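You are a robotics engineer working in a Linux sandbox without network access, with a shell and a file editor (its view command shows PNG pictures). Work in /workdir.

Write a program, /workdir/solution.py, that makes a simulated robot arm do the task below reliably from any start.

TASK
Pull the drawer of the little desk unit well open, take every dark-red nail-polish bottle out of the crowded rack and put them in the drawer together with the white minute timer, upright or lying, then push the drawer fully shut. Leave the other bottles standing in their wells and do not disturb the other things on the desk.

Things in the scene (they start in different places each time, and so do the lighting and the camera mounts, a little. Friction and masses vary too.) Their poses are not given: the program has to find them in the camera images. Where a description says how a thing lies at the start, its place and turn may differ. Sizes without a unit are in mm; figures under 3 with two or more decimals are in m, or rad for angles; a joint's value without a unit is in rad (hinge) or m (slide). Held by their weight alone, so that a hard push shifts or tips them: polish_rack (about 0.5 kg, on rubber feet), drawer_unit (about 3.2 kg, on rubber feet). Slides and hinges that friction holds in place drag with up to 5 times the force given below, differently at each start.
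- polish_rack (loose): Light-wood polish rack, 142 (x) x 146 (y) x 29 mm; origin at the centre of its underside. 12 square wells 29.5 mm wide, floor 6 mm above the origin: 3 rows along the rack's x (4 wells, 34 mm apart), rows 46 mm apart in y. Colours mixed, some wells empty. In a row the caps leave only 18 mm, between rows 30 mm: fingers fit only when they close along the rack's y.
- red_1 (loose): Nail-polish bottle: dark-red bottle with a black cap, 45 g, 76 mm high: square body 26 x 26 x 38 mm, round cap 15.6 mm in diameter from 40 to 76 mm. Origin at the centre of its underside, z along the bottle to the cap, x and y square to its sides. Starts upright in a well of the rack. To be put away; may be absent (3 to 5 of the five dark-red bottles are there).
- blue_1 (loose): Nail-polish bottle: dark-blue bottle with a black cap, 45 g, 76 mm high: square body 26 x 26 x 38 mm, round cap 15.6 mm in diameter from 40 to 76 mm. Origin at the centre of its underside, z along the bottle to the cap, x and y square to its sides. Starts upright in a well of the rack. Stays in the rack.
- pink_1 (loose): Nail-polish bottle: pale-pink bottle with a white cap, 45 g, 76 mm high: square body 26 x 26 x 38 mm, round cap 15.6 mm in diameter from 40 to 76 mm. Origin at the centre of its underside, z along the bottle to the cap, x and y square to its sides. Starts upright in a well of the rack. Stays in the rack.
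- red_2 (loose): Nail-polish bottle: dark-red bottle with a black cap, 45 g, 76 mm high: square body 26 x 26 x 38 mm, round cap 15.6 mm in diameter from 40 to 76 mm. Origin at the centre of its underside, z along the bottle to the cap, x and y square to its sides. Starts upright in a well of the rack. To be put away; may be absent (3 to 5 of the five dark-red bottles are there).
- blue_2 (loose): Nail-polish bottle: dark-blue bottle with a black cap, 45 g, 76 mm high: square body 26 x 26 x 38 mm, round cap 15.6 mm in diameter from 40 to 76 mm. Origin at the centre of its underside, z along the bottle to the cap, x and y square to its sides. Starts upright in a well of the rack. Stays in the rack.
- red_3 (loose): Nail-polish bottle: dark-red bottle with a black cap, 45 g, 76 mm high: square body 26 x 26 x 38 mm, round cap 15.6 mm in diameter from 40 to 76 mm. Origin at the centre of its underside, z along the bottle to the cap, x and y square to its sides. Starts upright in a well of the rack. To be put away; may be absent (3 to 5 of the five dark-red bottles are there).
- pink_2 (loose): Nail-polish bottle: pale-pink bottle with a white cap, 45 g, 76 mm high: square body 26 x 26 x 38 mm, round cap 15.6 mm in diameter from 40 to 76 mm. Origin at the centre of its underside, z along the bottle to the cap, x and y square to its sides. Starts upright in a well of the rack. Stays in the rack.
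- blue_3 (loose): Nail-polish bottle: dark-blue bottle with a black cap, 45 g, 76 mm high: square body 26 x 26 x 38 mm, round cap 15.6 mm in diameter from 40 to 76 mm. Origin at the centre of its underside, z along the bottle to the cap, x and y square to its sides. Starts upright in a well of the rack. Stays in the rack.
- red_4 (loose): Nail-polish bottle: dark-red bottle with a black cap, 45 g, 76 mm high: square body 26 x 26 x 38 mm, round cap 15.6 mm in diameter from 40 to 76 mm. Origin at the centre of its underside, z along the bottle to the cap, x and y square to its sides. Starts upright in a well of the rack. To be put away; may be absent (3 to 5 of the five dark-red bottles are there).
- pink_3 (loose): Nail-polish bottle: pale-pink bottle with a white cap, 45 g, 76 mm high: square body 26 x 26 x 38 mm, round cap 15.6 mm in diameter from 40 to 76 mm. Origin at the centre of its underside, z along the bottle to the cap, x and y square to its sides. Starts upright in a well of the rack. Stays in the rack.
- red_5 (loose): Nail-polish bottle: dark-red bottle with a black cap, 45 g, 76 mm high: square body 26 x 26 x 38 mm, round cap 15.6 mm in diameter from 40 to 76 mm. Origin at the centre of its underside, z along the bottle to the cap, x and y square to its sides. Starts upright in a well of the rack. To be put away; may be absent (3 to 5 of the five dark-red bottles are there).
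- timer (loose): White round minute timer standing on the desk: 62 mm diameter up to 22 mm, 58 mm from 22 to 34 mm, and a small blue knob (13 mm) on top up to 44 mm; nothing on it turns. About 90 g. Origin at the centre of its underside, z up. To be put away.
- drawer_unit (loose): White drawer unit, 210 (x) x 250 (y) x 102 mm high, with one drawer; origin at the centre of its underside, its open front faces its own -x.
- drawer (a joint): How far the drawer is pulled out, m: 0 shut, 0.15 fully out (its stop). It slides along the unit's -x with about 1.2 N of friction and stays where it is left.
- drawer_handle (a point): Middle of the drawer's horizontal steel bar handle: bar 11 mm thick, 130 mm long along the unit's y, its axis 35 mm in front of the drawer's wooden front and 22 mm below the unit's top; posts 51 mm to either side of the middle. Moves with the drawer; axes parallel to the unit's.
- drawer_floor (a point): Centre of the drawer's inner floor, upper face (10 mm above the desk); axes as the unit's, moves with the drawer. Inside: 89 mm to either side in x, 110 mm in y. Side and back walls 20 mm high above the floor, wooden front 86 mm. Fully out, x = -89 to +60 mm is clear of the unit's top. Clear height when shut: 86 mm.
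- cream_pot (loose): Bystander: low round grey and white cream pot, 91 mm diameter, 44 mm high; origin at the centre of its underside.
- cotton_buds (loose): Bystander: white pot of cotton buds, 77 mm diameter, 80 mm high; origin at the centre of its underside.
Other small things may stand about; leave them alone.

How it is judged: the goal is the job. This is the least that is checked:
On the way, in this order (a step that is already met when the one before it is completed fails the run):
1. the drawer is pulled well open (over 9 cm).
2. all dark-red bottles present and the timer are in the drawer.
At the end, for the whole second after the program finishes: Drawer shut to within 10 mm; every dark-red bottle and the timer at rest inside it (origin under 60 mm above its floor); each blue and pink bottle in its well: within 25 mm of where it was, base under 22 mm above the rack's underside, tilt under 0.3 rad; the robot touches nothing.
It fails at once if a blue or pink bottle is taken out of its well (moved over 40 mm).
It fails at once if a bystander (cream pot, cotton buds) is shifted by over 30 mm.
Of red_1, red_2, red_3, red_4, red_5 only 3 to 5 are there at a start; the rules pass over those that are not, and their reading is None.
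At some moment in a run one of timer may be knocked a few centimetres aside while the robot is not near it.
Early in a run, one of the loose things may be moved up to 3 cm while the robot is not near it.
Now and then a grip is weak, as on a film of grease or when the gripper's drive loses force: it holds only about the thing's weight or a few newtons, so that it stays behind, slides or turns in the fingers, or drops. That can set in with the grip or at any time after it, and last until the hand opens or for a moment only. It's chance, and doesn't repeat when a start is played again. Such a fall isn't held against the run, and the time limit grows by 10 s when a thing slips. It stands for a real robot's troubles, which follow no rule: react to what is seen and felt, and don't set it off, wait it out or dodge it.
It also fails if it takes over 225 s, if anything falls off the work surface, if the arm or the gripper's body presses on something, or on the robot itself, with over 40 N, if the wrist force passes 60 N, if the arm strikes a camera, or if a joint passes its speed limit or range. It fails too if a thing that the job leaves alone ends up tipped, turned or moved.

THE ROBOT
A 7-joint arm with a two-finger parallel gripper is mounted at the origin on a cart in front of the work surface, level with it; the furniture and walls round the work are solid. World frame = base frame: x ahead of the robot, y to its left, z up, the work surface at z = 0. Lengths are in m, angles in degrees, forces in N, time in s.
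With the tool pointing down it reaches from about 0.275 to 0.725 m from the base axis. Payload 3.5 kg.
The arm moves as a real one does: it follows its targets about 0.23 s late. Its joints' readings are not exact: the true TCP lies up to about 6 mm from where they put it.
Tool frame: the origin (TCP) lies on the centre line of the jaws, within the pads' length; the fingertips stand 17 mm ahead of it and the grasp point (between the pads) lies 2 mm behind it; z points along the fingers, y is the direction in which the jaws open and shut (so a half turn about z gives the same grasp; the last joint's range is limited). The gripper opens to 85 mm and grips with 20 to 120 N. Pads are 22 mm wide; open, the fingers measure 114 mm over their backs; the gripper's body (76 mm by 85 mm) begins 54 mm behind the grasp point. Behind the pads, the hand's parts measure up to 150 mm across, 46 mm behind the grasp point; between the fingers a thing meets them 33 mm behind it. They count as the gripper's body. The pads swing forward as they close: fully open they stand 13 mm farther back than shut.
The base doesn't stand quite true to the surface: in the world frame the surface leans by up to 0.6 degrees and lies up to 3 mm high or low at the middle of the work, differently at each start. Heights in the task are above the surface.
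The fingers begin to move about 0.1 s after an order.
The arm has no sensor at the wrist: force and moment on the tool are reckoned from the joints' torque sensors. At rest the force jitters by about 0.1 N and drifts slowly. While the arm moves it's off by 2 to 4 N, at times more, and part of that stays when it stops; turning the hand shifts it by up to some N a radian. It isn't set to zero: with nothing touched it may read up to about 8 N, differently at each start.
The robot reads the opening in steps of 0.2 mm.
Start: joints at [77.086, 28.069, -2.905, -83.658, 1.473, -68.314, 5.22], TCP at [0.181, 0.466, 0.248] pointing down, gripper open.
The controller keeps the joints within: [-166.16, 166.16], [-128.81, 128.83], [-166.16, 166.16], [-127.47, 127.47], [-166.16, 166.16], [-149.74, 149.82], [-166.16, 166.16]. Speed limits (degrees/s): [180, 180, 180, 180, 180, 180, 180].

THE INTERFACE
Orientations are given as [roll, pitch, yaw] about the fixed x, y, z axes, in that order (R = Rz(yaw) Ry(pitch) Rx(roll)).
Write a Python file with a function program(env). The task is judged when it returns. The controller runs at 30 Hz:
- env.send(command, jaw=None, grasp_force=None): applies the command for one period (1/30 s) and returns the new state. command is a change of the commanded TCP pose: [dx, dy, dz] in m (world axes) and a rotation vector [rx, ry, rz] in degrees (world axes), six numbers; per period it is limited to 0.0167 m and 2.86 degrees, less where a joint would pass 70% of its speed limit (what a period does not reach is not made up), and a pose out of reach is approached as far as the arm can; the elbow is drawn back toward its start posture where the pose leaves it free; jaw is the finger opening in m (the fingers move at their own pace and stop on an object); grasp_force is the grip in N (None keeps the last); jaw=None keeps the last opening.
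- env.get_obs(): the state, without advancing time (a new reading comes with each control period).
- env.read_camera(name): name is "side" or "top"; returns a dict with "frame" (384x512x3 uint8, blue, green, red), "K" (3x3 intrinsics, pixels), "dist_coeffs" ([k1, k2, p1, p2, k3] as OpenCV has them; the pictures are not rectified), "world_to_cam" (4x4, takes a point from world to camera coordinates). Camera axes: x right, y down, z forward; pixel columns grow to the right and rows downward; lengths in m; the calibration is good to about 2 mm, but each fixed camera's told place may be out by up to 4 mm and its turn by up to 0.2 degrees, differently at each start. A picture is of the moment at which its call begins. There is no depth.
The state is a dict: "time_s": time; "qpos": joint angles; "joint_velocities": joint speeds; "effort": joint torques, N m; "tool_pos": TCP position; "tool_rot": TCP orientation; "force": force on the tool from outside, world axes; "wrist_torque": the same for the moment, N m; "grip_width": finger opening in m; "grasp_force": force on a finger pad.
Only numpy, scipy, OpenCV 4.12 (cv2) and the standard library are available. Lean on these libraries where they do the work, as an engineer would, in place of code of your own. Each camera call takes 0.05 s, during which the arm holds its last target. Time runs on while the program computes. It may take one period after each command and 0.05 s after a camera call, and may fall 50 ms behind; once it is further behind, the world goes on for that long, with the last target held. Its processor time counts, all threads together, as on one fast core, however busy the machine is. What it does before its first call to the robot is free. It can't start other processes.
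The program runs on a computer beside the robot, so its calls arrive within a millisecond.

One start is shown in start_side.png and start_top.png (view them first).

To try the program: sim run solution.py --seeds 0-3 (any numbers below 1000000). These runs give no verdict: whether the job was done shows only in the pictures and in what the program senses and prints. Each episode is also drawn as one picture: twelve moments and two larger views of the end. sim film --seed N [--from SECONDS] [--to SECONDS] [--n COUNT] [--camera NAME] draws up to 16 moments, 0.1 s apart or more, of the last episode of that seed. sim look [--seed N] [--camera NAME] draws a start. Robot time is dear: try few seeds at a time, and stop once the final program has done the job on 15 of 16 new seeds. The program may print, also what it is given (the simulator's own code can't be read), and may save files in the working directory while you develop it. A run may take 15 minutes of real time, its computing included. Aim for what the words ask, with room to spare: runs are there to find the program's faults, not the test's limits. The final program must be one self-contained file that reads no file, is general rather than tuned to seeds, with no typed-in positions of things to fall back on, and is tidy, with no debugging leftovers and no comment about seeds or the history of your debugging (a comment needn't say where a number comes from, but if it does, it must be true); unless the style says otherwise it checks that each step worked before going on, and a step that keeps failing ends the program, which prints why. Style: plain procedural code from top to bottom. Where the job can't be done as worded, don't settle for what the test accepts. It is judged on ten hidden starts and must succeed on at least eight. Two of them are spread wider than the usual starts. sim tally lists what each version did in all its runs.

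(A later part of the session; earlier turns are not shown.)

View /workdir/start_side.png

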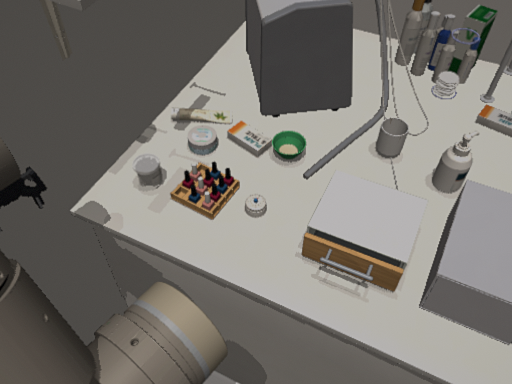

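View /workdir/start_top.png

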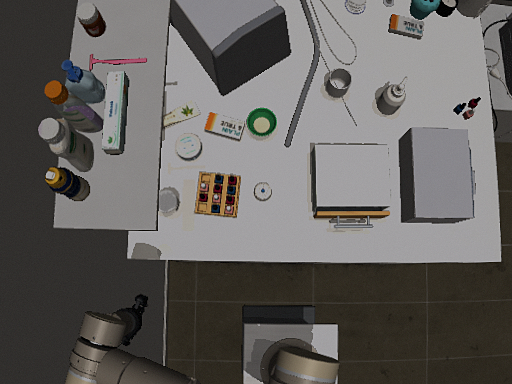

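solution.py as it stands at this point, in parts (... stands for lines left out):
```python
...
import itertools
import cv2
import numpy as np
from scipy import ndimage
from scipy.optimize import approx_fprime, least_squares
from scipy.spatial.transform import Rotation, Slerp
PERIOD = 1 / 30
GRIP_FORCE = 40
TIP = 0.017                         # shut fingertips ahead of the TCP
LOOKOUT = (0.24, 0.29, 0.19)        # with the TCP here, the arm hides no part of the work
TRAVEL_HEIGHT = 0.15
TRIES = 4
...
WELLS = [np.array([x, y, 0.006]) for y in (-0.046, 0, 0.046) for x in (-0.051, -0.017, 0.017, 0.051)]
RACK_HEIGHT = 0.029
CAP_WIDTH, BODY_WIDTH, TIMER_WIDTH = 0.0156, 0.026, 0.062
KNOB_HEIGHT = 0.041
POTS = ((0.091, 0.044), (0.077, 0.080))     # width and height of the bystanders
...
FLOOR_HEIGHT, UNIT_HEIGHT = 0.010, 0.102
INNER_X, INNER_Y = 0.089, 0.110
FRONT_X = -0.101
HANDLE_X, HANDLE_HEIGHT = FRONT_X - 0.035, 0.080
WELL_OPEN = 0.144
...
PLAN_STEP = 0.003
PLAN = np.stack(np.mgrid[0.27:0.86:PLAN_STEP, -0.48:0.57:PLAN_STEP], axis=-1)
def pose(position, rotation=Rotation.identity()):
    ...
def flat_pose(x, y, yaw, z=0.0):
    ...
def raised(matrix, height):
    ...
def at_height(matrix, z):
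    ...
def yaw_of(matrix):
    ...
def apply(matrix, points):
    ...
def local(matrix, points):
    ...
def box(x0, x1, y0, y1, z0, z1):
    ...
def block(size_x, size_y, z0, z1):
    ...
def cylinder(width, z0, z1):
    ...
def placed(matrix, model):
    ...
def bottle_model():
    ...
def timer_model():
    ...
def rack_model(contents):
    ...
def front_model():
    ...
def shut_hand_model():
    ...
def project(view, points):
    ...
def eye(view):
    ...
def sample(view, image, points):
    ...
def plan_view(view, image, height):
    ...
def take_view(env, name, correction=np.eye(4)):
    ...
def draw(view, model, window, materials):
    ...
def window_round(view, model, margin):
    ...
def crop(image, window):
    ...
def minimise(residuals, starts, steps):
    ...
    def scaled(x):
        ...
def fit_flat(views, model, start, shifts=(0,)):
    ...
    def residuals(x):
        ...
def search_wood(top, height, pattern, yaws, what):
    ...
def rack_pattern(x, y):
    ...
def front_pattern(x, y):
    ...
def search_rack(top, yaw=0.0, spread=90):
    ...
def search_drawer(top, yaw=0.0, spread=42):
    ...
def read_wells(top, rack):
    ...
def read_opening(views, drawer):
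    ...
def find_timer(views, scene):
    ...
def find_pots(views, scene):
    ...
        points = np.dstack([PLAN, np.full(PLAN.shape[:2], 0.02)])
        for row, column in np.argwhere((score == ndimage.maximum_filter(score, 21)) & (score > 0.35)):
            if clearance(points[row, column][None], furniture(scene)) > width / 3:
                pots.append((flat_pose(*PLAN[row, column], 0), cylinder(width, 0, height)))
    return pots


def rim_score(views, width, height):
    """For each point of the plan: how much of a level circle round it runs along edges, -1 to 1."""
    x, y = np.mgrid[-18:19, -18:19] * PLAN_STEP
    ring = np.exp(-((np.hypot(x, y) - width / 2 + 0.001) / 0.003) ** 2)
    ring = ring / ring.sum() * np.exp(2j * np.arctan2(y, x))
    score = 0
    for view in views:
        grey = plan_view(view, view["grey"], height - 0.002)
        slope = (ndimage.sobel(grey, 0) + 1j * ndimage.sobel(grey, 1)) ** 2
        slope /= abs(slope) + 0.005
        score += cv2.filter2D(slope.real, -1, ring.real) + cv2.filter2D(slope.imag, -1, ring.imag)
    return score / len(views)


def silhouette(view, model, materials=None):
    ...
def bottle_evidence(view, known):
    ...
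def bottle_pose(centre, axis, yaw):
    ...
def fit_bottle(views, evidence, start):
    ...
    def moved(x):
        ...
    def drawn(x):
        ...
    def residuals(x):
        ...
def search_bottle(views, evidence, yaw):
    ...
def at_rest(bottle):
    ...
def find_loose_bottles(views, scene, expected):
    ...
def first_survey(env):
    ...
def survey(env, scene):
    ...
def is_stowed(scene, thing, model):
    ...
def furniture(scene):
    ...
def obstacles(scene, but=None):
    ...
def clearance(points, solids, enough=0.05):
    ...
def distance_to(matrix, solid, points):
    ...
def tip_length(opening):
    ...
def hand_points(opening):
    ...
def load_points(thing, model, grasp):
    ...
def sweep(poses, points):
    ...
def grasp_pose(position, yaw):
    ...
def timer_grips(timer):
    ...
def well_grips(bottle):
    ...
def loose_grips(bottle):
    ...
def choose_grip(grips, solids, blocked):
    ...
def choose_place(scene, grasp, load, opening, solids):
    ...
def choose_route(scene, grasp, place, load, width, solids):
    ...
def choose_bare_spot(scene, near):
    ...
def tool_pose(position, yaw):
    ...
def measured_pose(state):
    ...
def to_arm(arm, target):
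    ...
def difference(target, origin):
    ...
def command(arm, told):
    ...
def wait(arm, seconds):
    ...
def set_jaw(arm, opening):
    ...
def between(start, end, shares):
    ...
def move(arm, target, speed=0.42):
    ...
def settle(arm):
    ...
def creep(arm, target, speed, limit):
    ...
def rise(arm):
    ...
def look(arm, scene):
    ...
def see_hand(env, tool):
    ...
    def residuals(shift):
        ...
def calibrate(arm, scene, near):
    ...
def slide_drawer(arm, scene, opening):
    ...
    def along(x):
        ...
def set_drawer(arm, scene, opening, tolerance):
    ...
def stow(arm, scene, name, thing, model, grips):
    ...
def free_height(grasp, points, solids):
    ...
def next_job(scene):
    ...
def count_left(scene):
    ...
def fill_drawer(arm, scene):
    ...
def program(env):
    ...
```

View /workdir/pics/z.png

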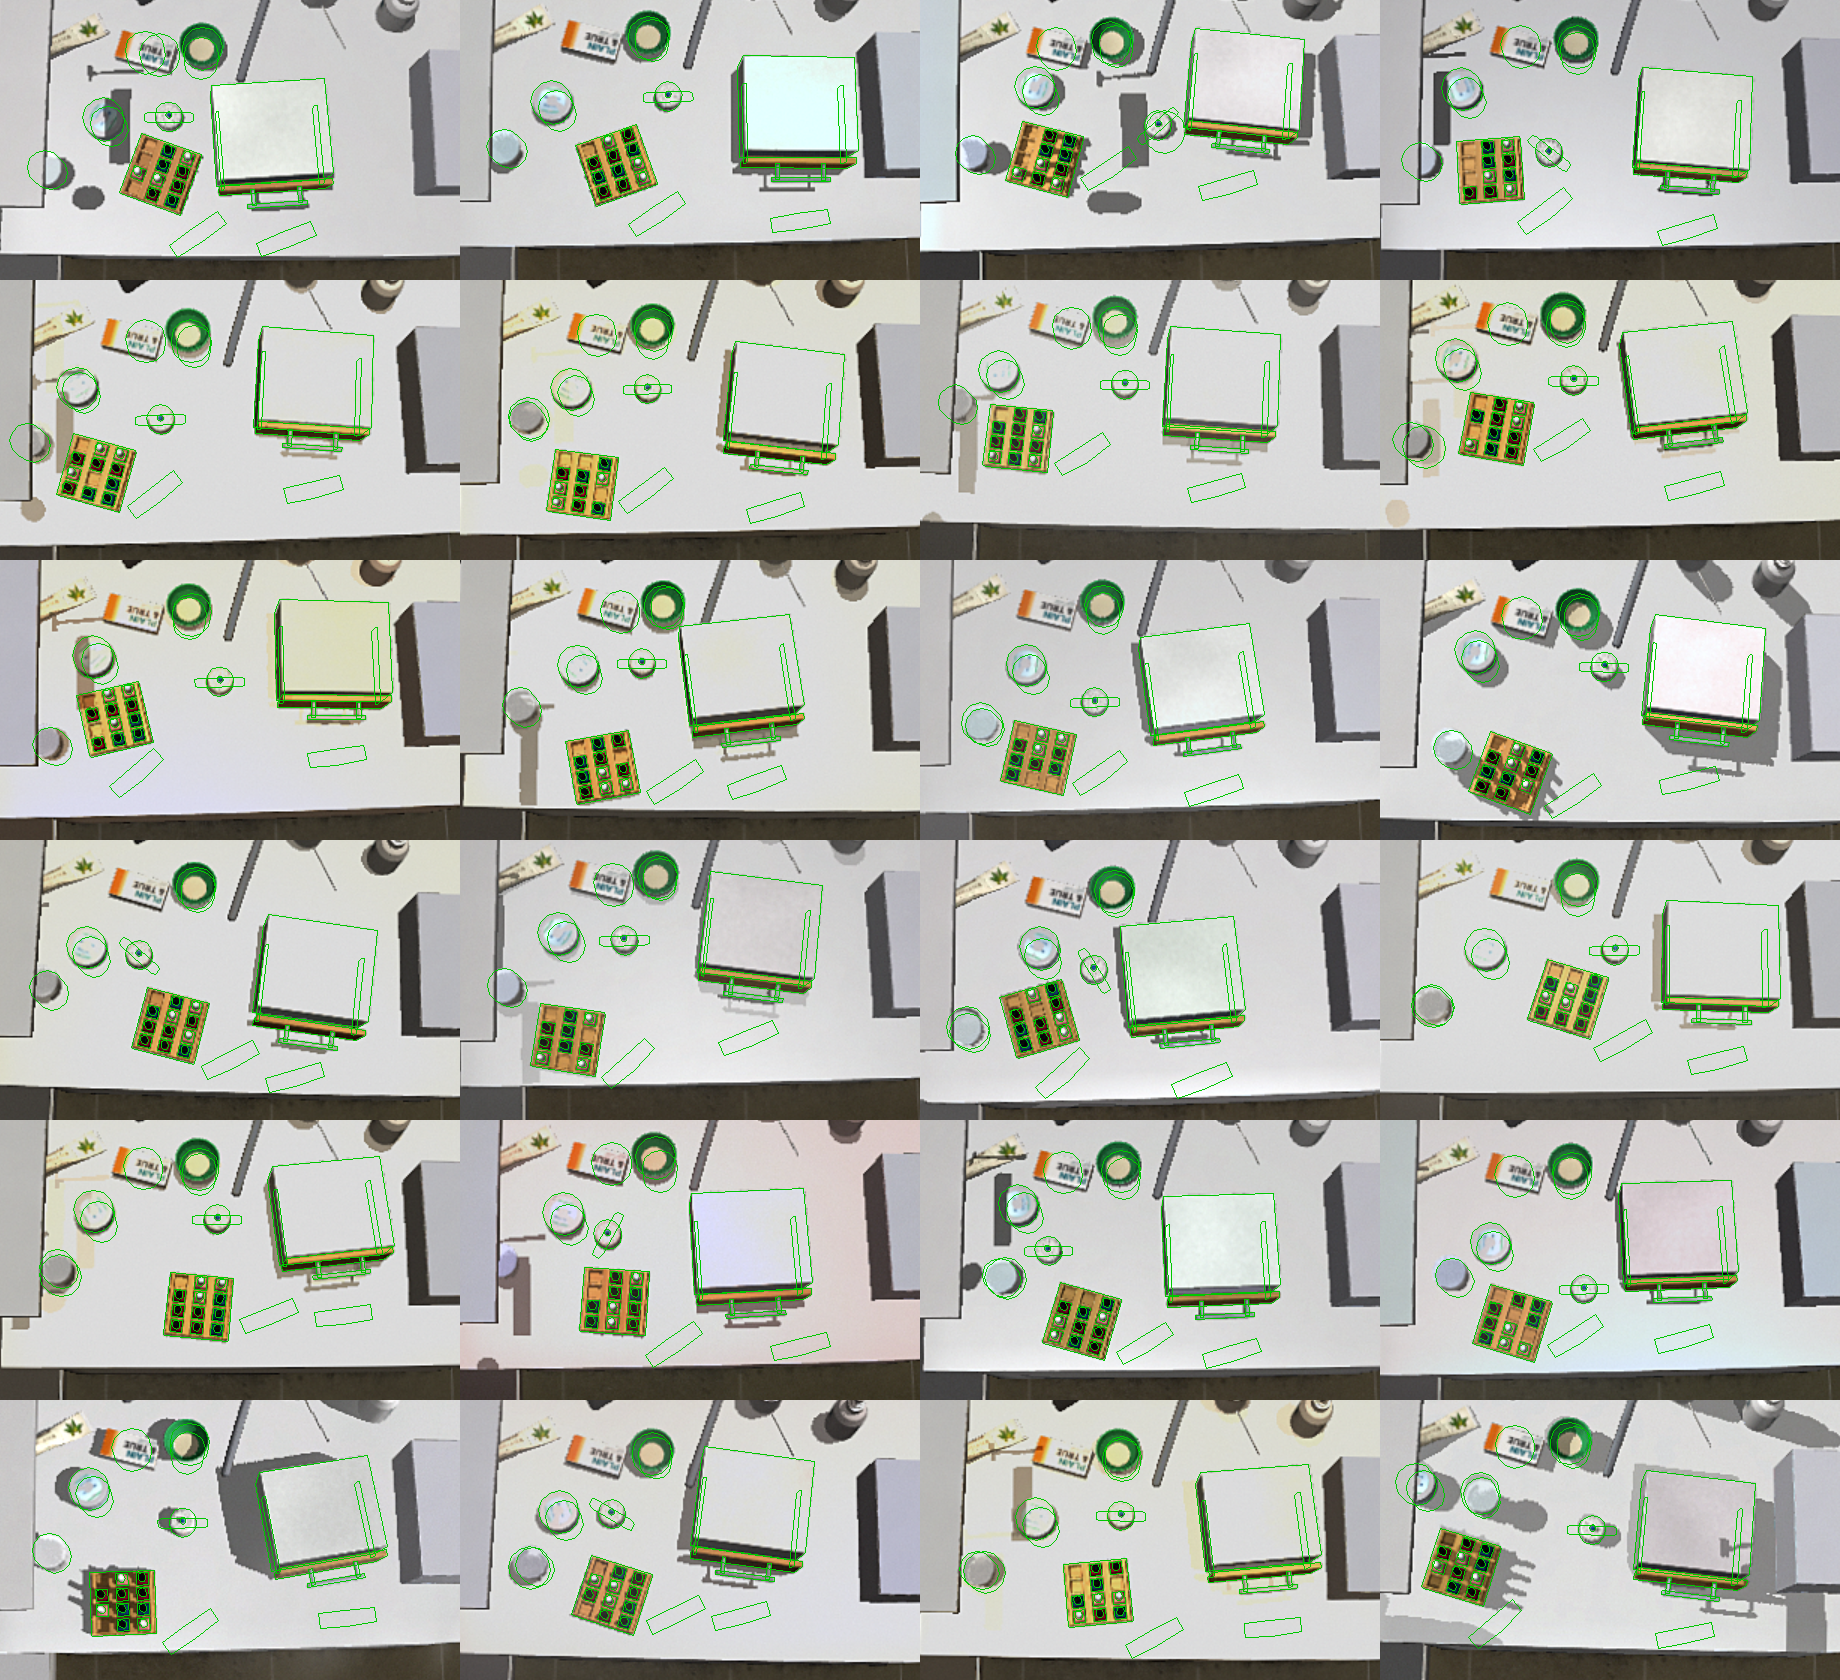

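```bash
cd /workdir; python3 - <<'E'
s=open('solution.py').read()
a=s.index("    pots = []\n");b=s.index("def rim_score")
s=s[:a]+'''    known = obstacles({**scene, "pots": []})
    score = np.array([rim_score(views, *size) for size in POTS])
    pots = []
    for kind, row, column in np.argwhere((score == ndimage.maximum_filter(score, (3, 21, 21))) & (score > 0.35)):
        width, height = POTS[kind]
        if clearance(np.array([[*PLAN[row, column], 0.02]]), known) > width / 3:
            pots.append((flat_pose(*PLAN[row, column], 0), cylinder(width, 0, height)))
    return pots


'''+s[b:]
open('solution.py','w').write(s)
E
cat > wrap.py <<'E'

import pickle,time,traceback
_prog,_survey,_stow,_creep,_cal=program,survey,stow,creep,calibrate
_L=dict(surveys=[],log=[]);_E=[]
def _t(): return '%.1f'%_E[0].get_obs()['time_s']
def _f(T,D=None):
    if T is None: return None
    if D is not None: T=np.linalg.inv(D)@T
    return (T[:3,3]*1e3).round(1).tolist()+([] if T[2,2]>.999 else [T[:3,2].round(2).tolist()])
def survey(env,sc):
    before={k:(list(v) if isinstance(v,list) else v) for k,v in sc.items() if k!='views'};env.shots=[]
    _L['surveys'].append((before,env.shots,_t()))
    _survey(env,sc);D=sc['drawer'];env.shots=[]
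    print(_t(),'S rack',_f(sc['rack'])[:2],round(np.degrees(yaw_of(sc['rack'])),1),''.join(w[0] for w in sc['wells']),'unit',(apply(D,[sc['opening'],0,0])[:2]*1e3).round(1),round(np.degrees(yaw_of(D)),1),'open %.1f'%(sc['opening']*1e3),'T',_f(sc['timer'],D),'B',[_f(b,D) for b in sc['loose']])
def stow(arm,sc,name,*a):
    r=_stow(arm,sc,name,*a);print(_t(),'  stow',name,'->',_f(r,sc['drawer']));return r
def creep(arm,target,*a):
    r=_creep(arm,target,*a)
    if r is not None: print(_t(),'  contact',((r-to_arm(arm,target)[:3,3])*1e3).round(1))
    return r
def calibrate(arm,*a):
    _cal(arm,*a);print(_t(),'  cal',arm['offsets'][-1][0].round(3),(arm['offsets'][-1][1]*1e3).round(1))
class _Env:
    def __init__(s,e): s.e=e;s.shots=[];s.jaw=None
    def get_obs(s): return s.e.get_obs()
    def read_camera(s,n):
        c=s.e.read_camera(n);s.shots.append(c);return c
    def send(s,c,**k):
        s.jaw=k.get('jaw',s.jaw)
        o=s.e.send(c,**k);_L['log'].append([o['time_s'],*o['tool_pos'],*o['force'],o['grip_width'],o['grasp_force'],-1 if s.jaw is None else s.jaw]);return o
def program(env):
    tag=time.time_ns();print('TAG',tag);_E.append(env)
    try: _prog(_Env(env))
    except Exception: print(traceback.format_exc())
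    finally: pickle.dump(_L,open(f'data/r_{tag}.pkl','wb'))
E
cat > go.sh <<'E'
cat solution.py wrap.py $2 > dev.py; sim run dev.py --seeds $1 > last.log; cat last.log >> all.log
python3 - <<'P'
import re,os
t=open('last.log').read()
for s,g in re.findall(r'seed (\d+):.*?TAG (\d+)',t,re.S):
    if os.path.exists(f'data/r_{g}.pkl'): os.rename(f'data/r_{g}.pkl',f'data/run{s}.pkl')
P
E
time sh go.sh 0,5; cat last.log
```

```text
seed 0: stopped at 76.82 s: the force at the wrist passed 60 N (76.82 s, 2.92 s of it while the program computed)
  peaks (forces smoothed over 0.04 s; joint_speed as a share of its limit): {'wrist_N': 61.41, 'joint_speed': 0.67}
  printed:
    TAG 1799216535687721448
    2.7 S rack [540.3, 202.3] -19.7 brrprpbbepee unit [611.5 -43.8] 3.5 open 10.5 T [85.5, 224.5, 0.0] B []
    7.1   contact [-0.5 -0.1 17.6]
    9.4   cal [ 0.39  -0.072] [ 2.6 -6.7  2.6]
    13.2   contact [-0.3 -0.5 16.1]
    15.5   cal [0.402 0.12 ] [ 2.6 -6.6  3.7]
    17.7 S rack [540.3, 202.2] -19.7 brrprpbbepee unit [611.5 -43.7] 3.5 open 10.5 T [85.6, 224.3, 0.0] B []
    31.1 S rack [540.3, 202.3] -19.7 brrprpbbepee unit [611.8 -44.3] 3.5 open 148.5 T [223.3, 224.9, 0.0] B []
    43.4   stow timer -> [-18.0, -42.0, 10.0]
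    46.9 S rack [540.3, 202.3] -19.8 brrprpbbepee unit [611.8 -44.3] 3.5 open 148.5 T [-9.7, -73.4, 10.0] B []
    The bottle slipped out of the fingers.
    53.5   stow bottle -> None
    56.4 S rack [539.8, 200.9] -19.5 brrprpbbepee unit [611.9 -44. ] 3.6 open 148.5 T [-9.8, -73.5, 10.0] B []
    66.1   stow bottle -> [-54.0, -24.0, 10.0]
    69.3 S rack [537.7, 197.2] -19.4 berprpbbepee unit [611.8 -44.1] 3.6 open 148.5 T [-9.7, -73.4, 10.0] B []
seed 5: stopped at 93.65 s: the force at the wrist passed 60 N (93.65 s, 4.28 s of it while the program computed)
  peaks (forces smoothed over 0.04 s; joint_speed as a share of its limit): {'wrist_N': 60.86, 'joint_speed': 0.68}
  printed:
    TAG 1799216535733982151
    2.8 S rack [471.3, 278.0] -8.8 bepbrrbeppre unit [ 640.8 -187.3] -8.0 open 19.5 T [27.8, 315.2, 0.0] B []
    7.9   contact [-0.5 -0.1 12.8]
    10.3   cal [ 0.402 -0.156] [ 0.1 -4.5 -2.2]
    14.2   contact [-0.1 -0.2 17.6]
    16.5   cal [0.45  0.132] [ 0.  -5.5  0.4]
    18.8 S rack [471.3, 278.0] -8.8 bepbrrbeppre unit [ 640.8 -187.2] -8.0 open 19.5 T [29.6, 314.8, 0.0] B []
    32.2 S rack [471.3, 278.0] -8.9 bepbrrbeppre unit [ 640.9 -188.2] -8.1 open 148.5 T [224.4, 307.7, 0.0] B []
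    44.6   stow timer -> [-18.0, -42.0, 10.0]
    48.5 S rack [471.3, 278.0] -8.8 bepbrrbeppre unit [ 640.9 -188.1] -8.1 open 148.5 T [-18.0, -43.3, 10.0] B []
    59.5   stow bottle -> [24.0, 6.0, 10.0]
    63.1 S rack [470.0, 274.2] -7.9 bepberbeppre unit [ 640.7 -188.5] -8.1 open 148.5 T [-17.8, -43.0, 10.0] B [[24.5, 6.7, 10.0]]
    74.0   stow bottle -> [-48.0, 12.0, 10.0]
    78.2 S rack [468.2, 269.8] -7.6 bepbeebeppre unit [ 641.  -188.2] -8.1 open 148.5 T [-18.1, -43.3, 10.0] B [[24.5, 6.5, 10.0]]
    The bottle slipped out of the fingers.
    83.0   stow bottle -> None
    85.5 S rack [467.6, 265.7] -7.9 bepbeebeppre unit [ 641.  -188.3] -8.1 open 148.5 T [-18.1, -43.2, 10.0] B [[24.2, 5.9, 10.0]]
seed 0 drawn, picture: /workdir/pics/film_38_0.png
seed 5 drawn, picture: /workdir/pics/film_38_5.png
2 run

real	2m11.112s
user	0m0.042s
sys	0m0.023s
```

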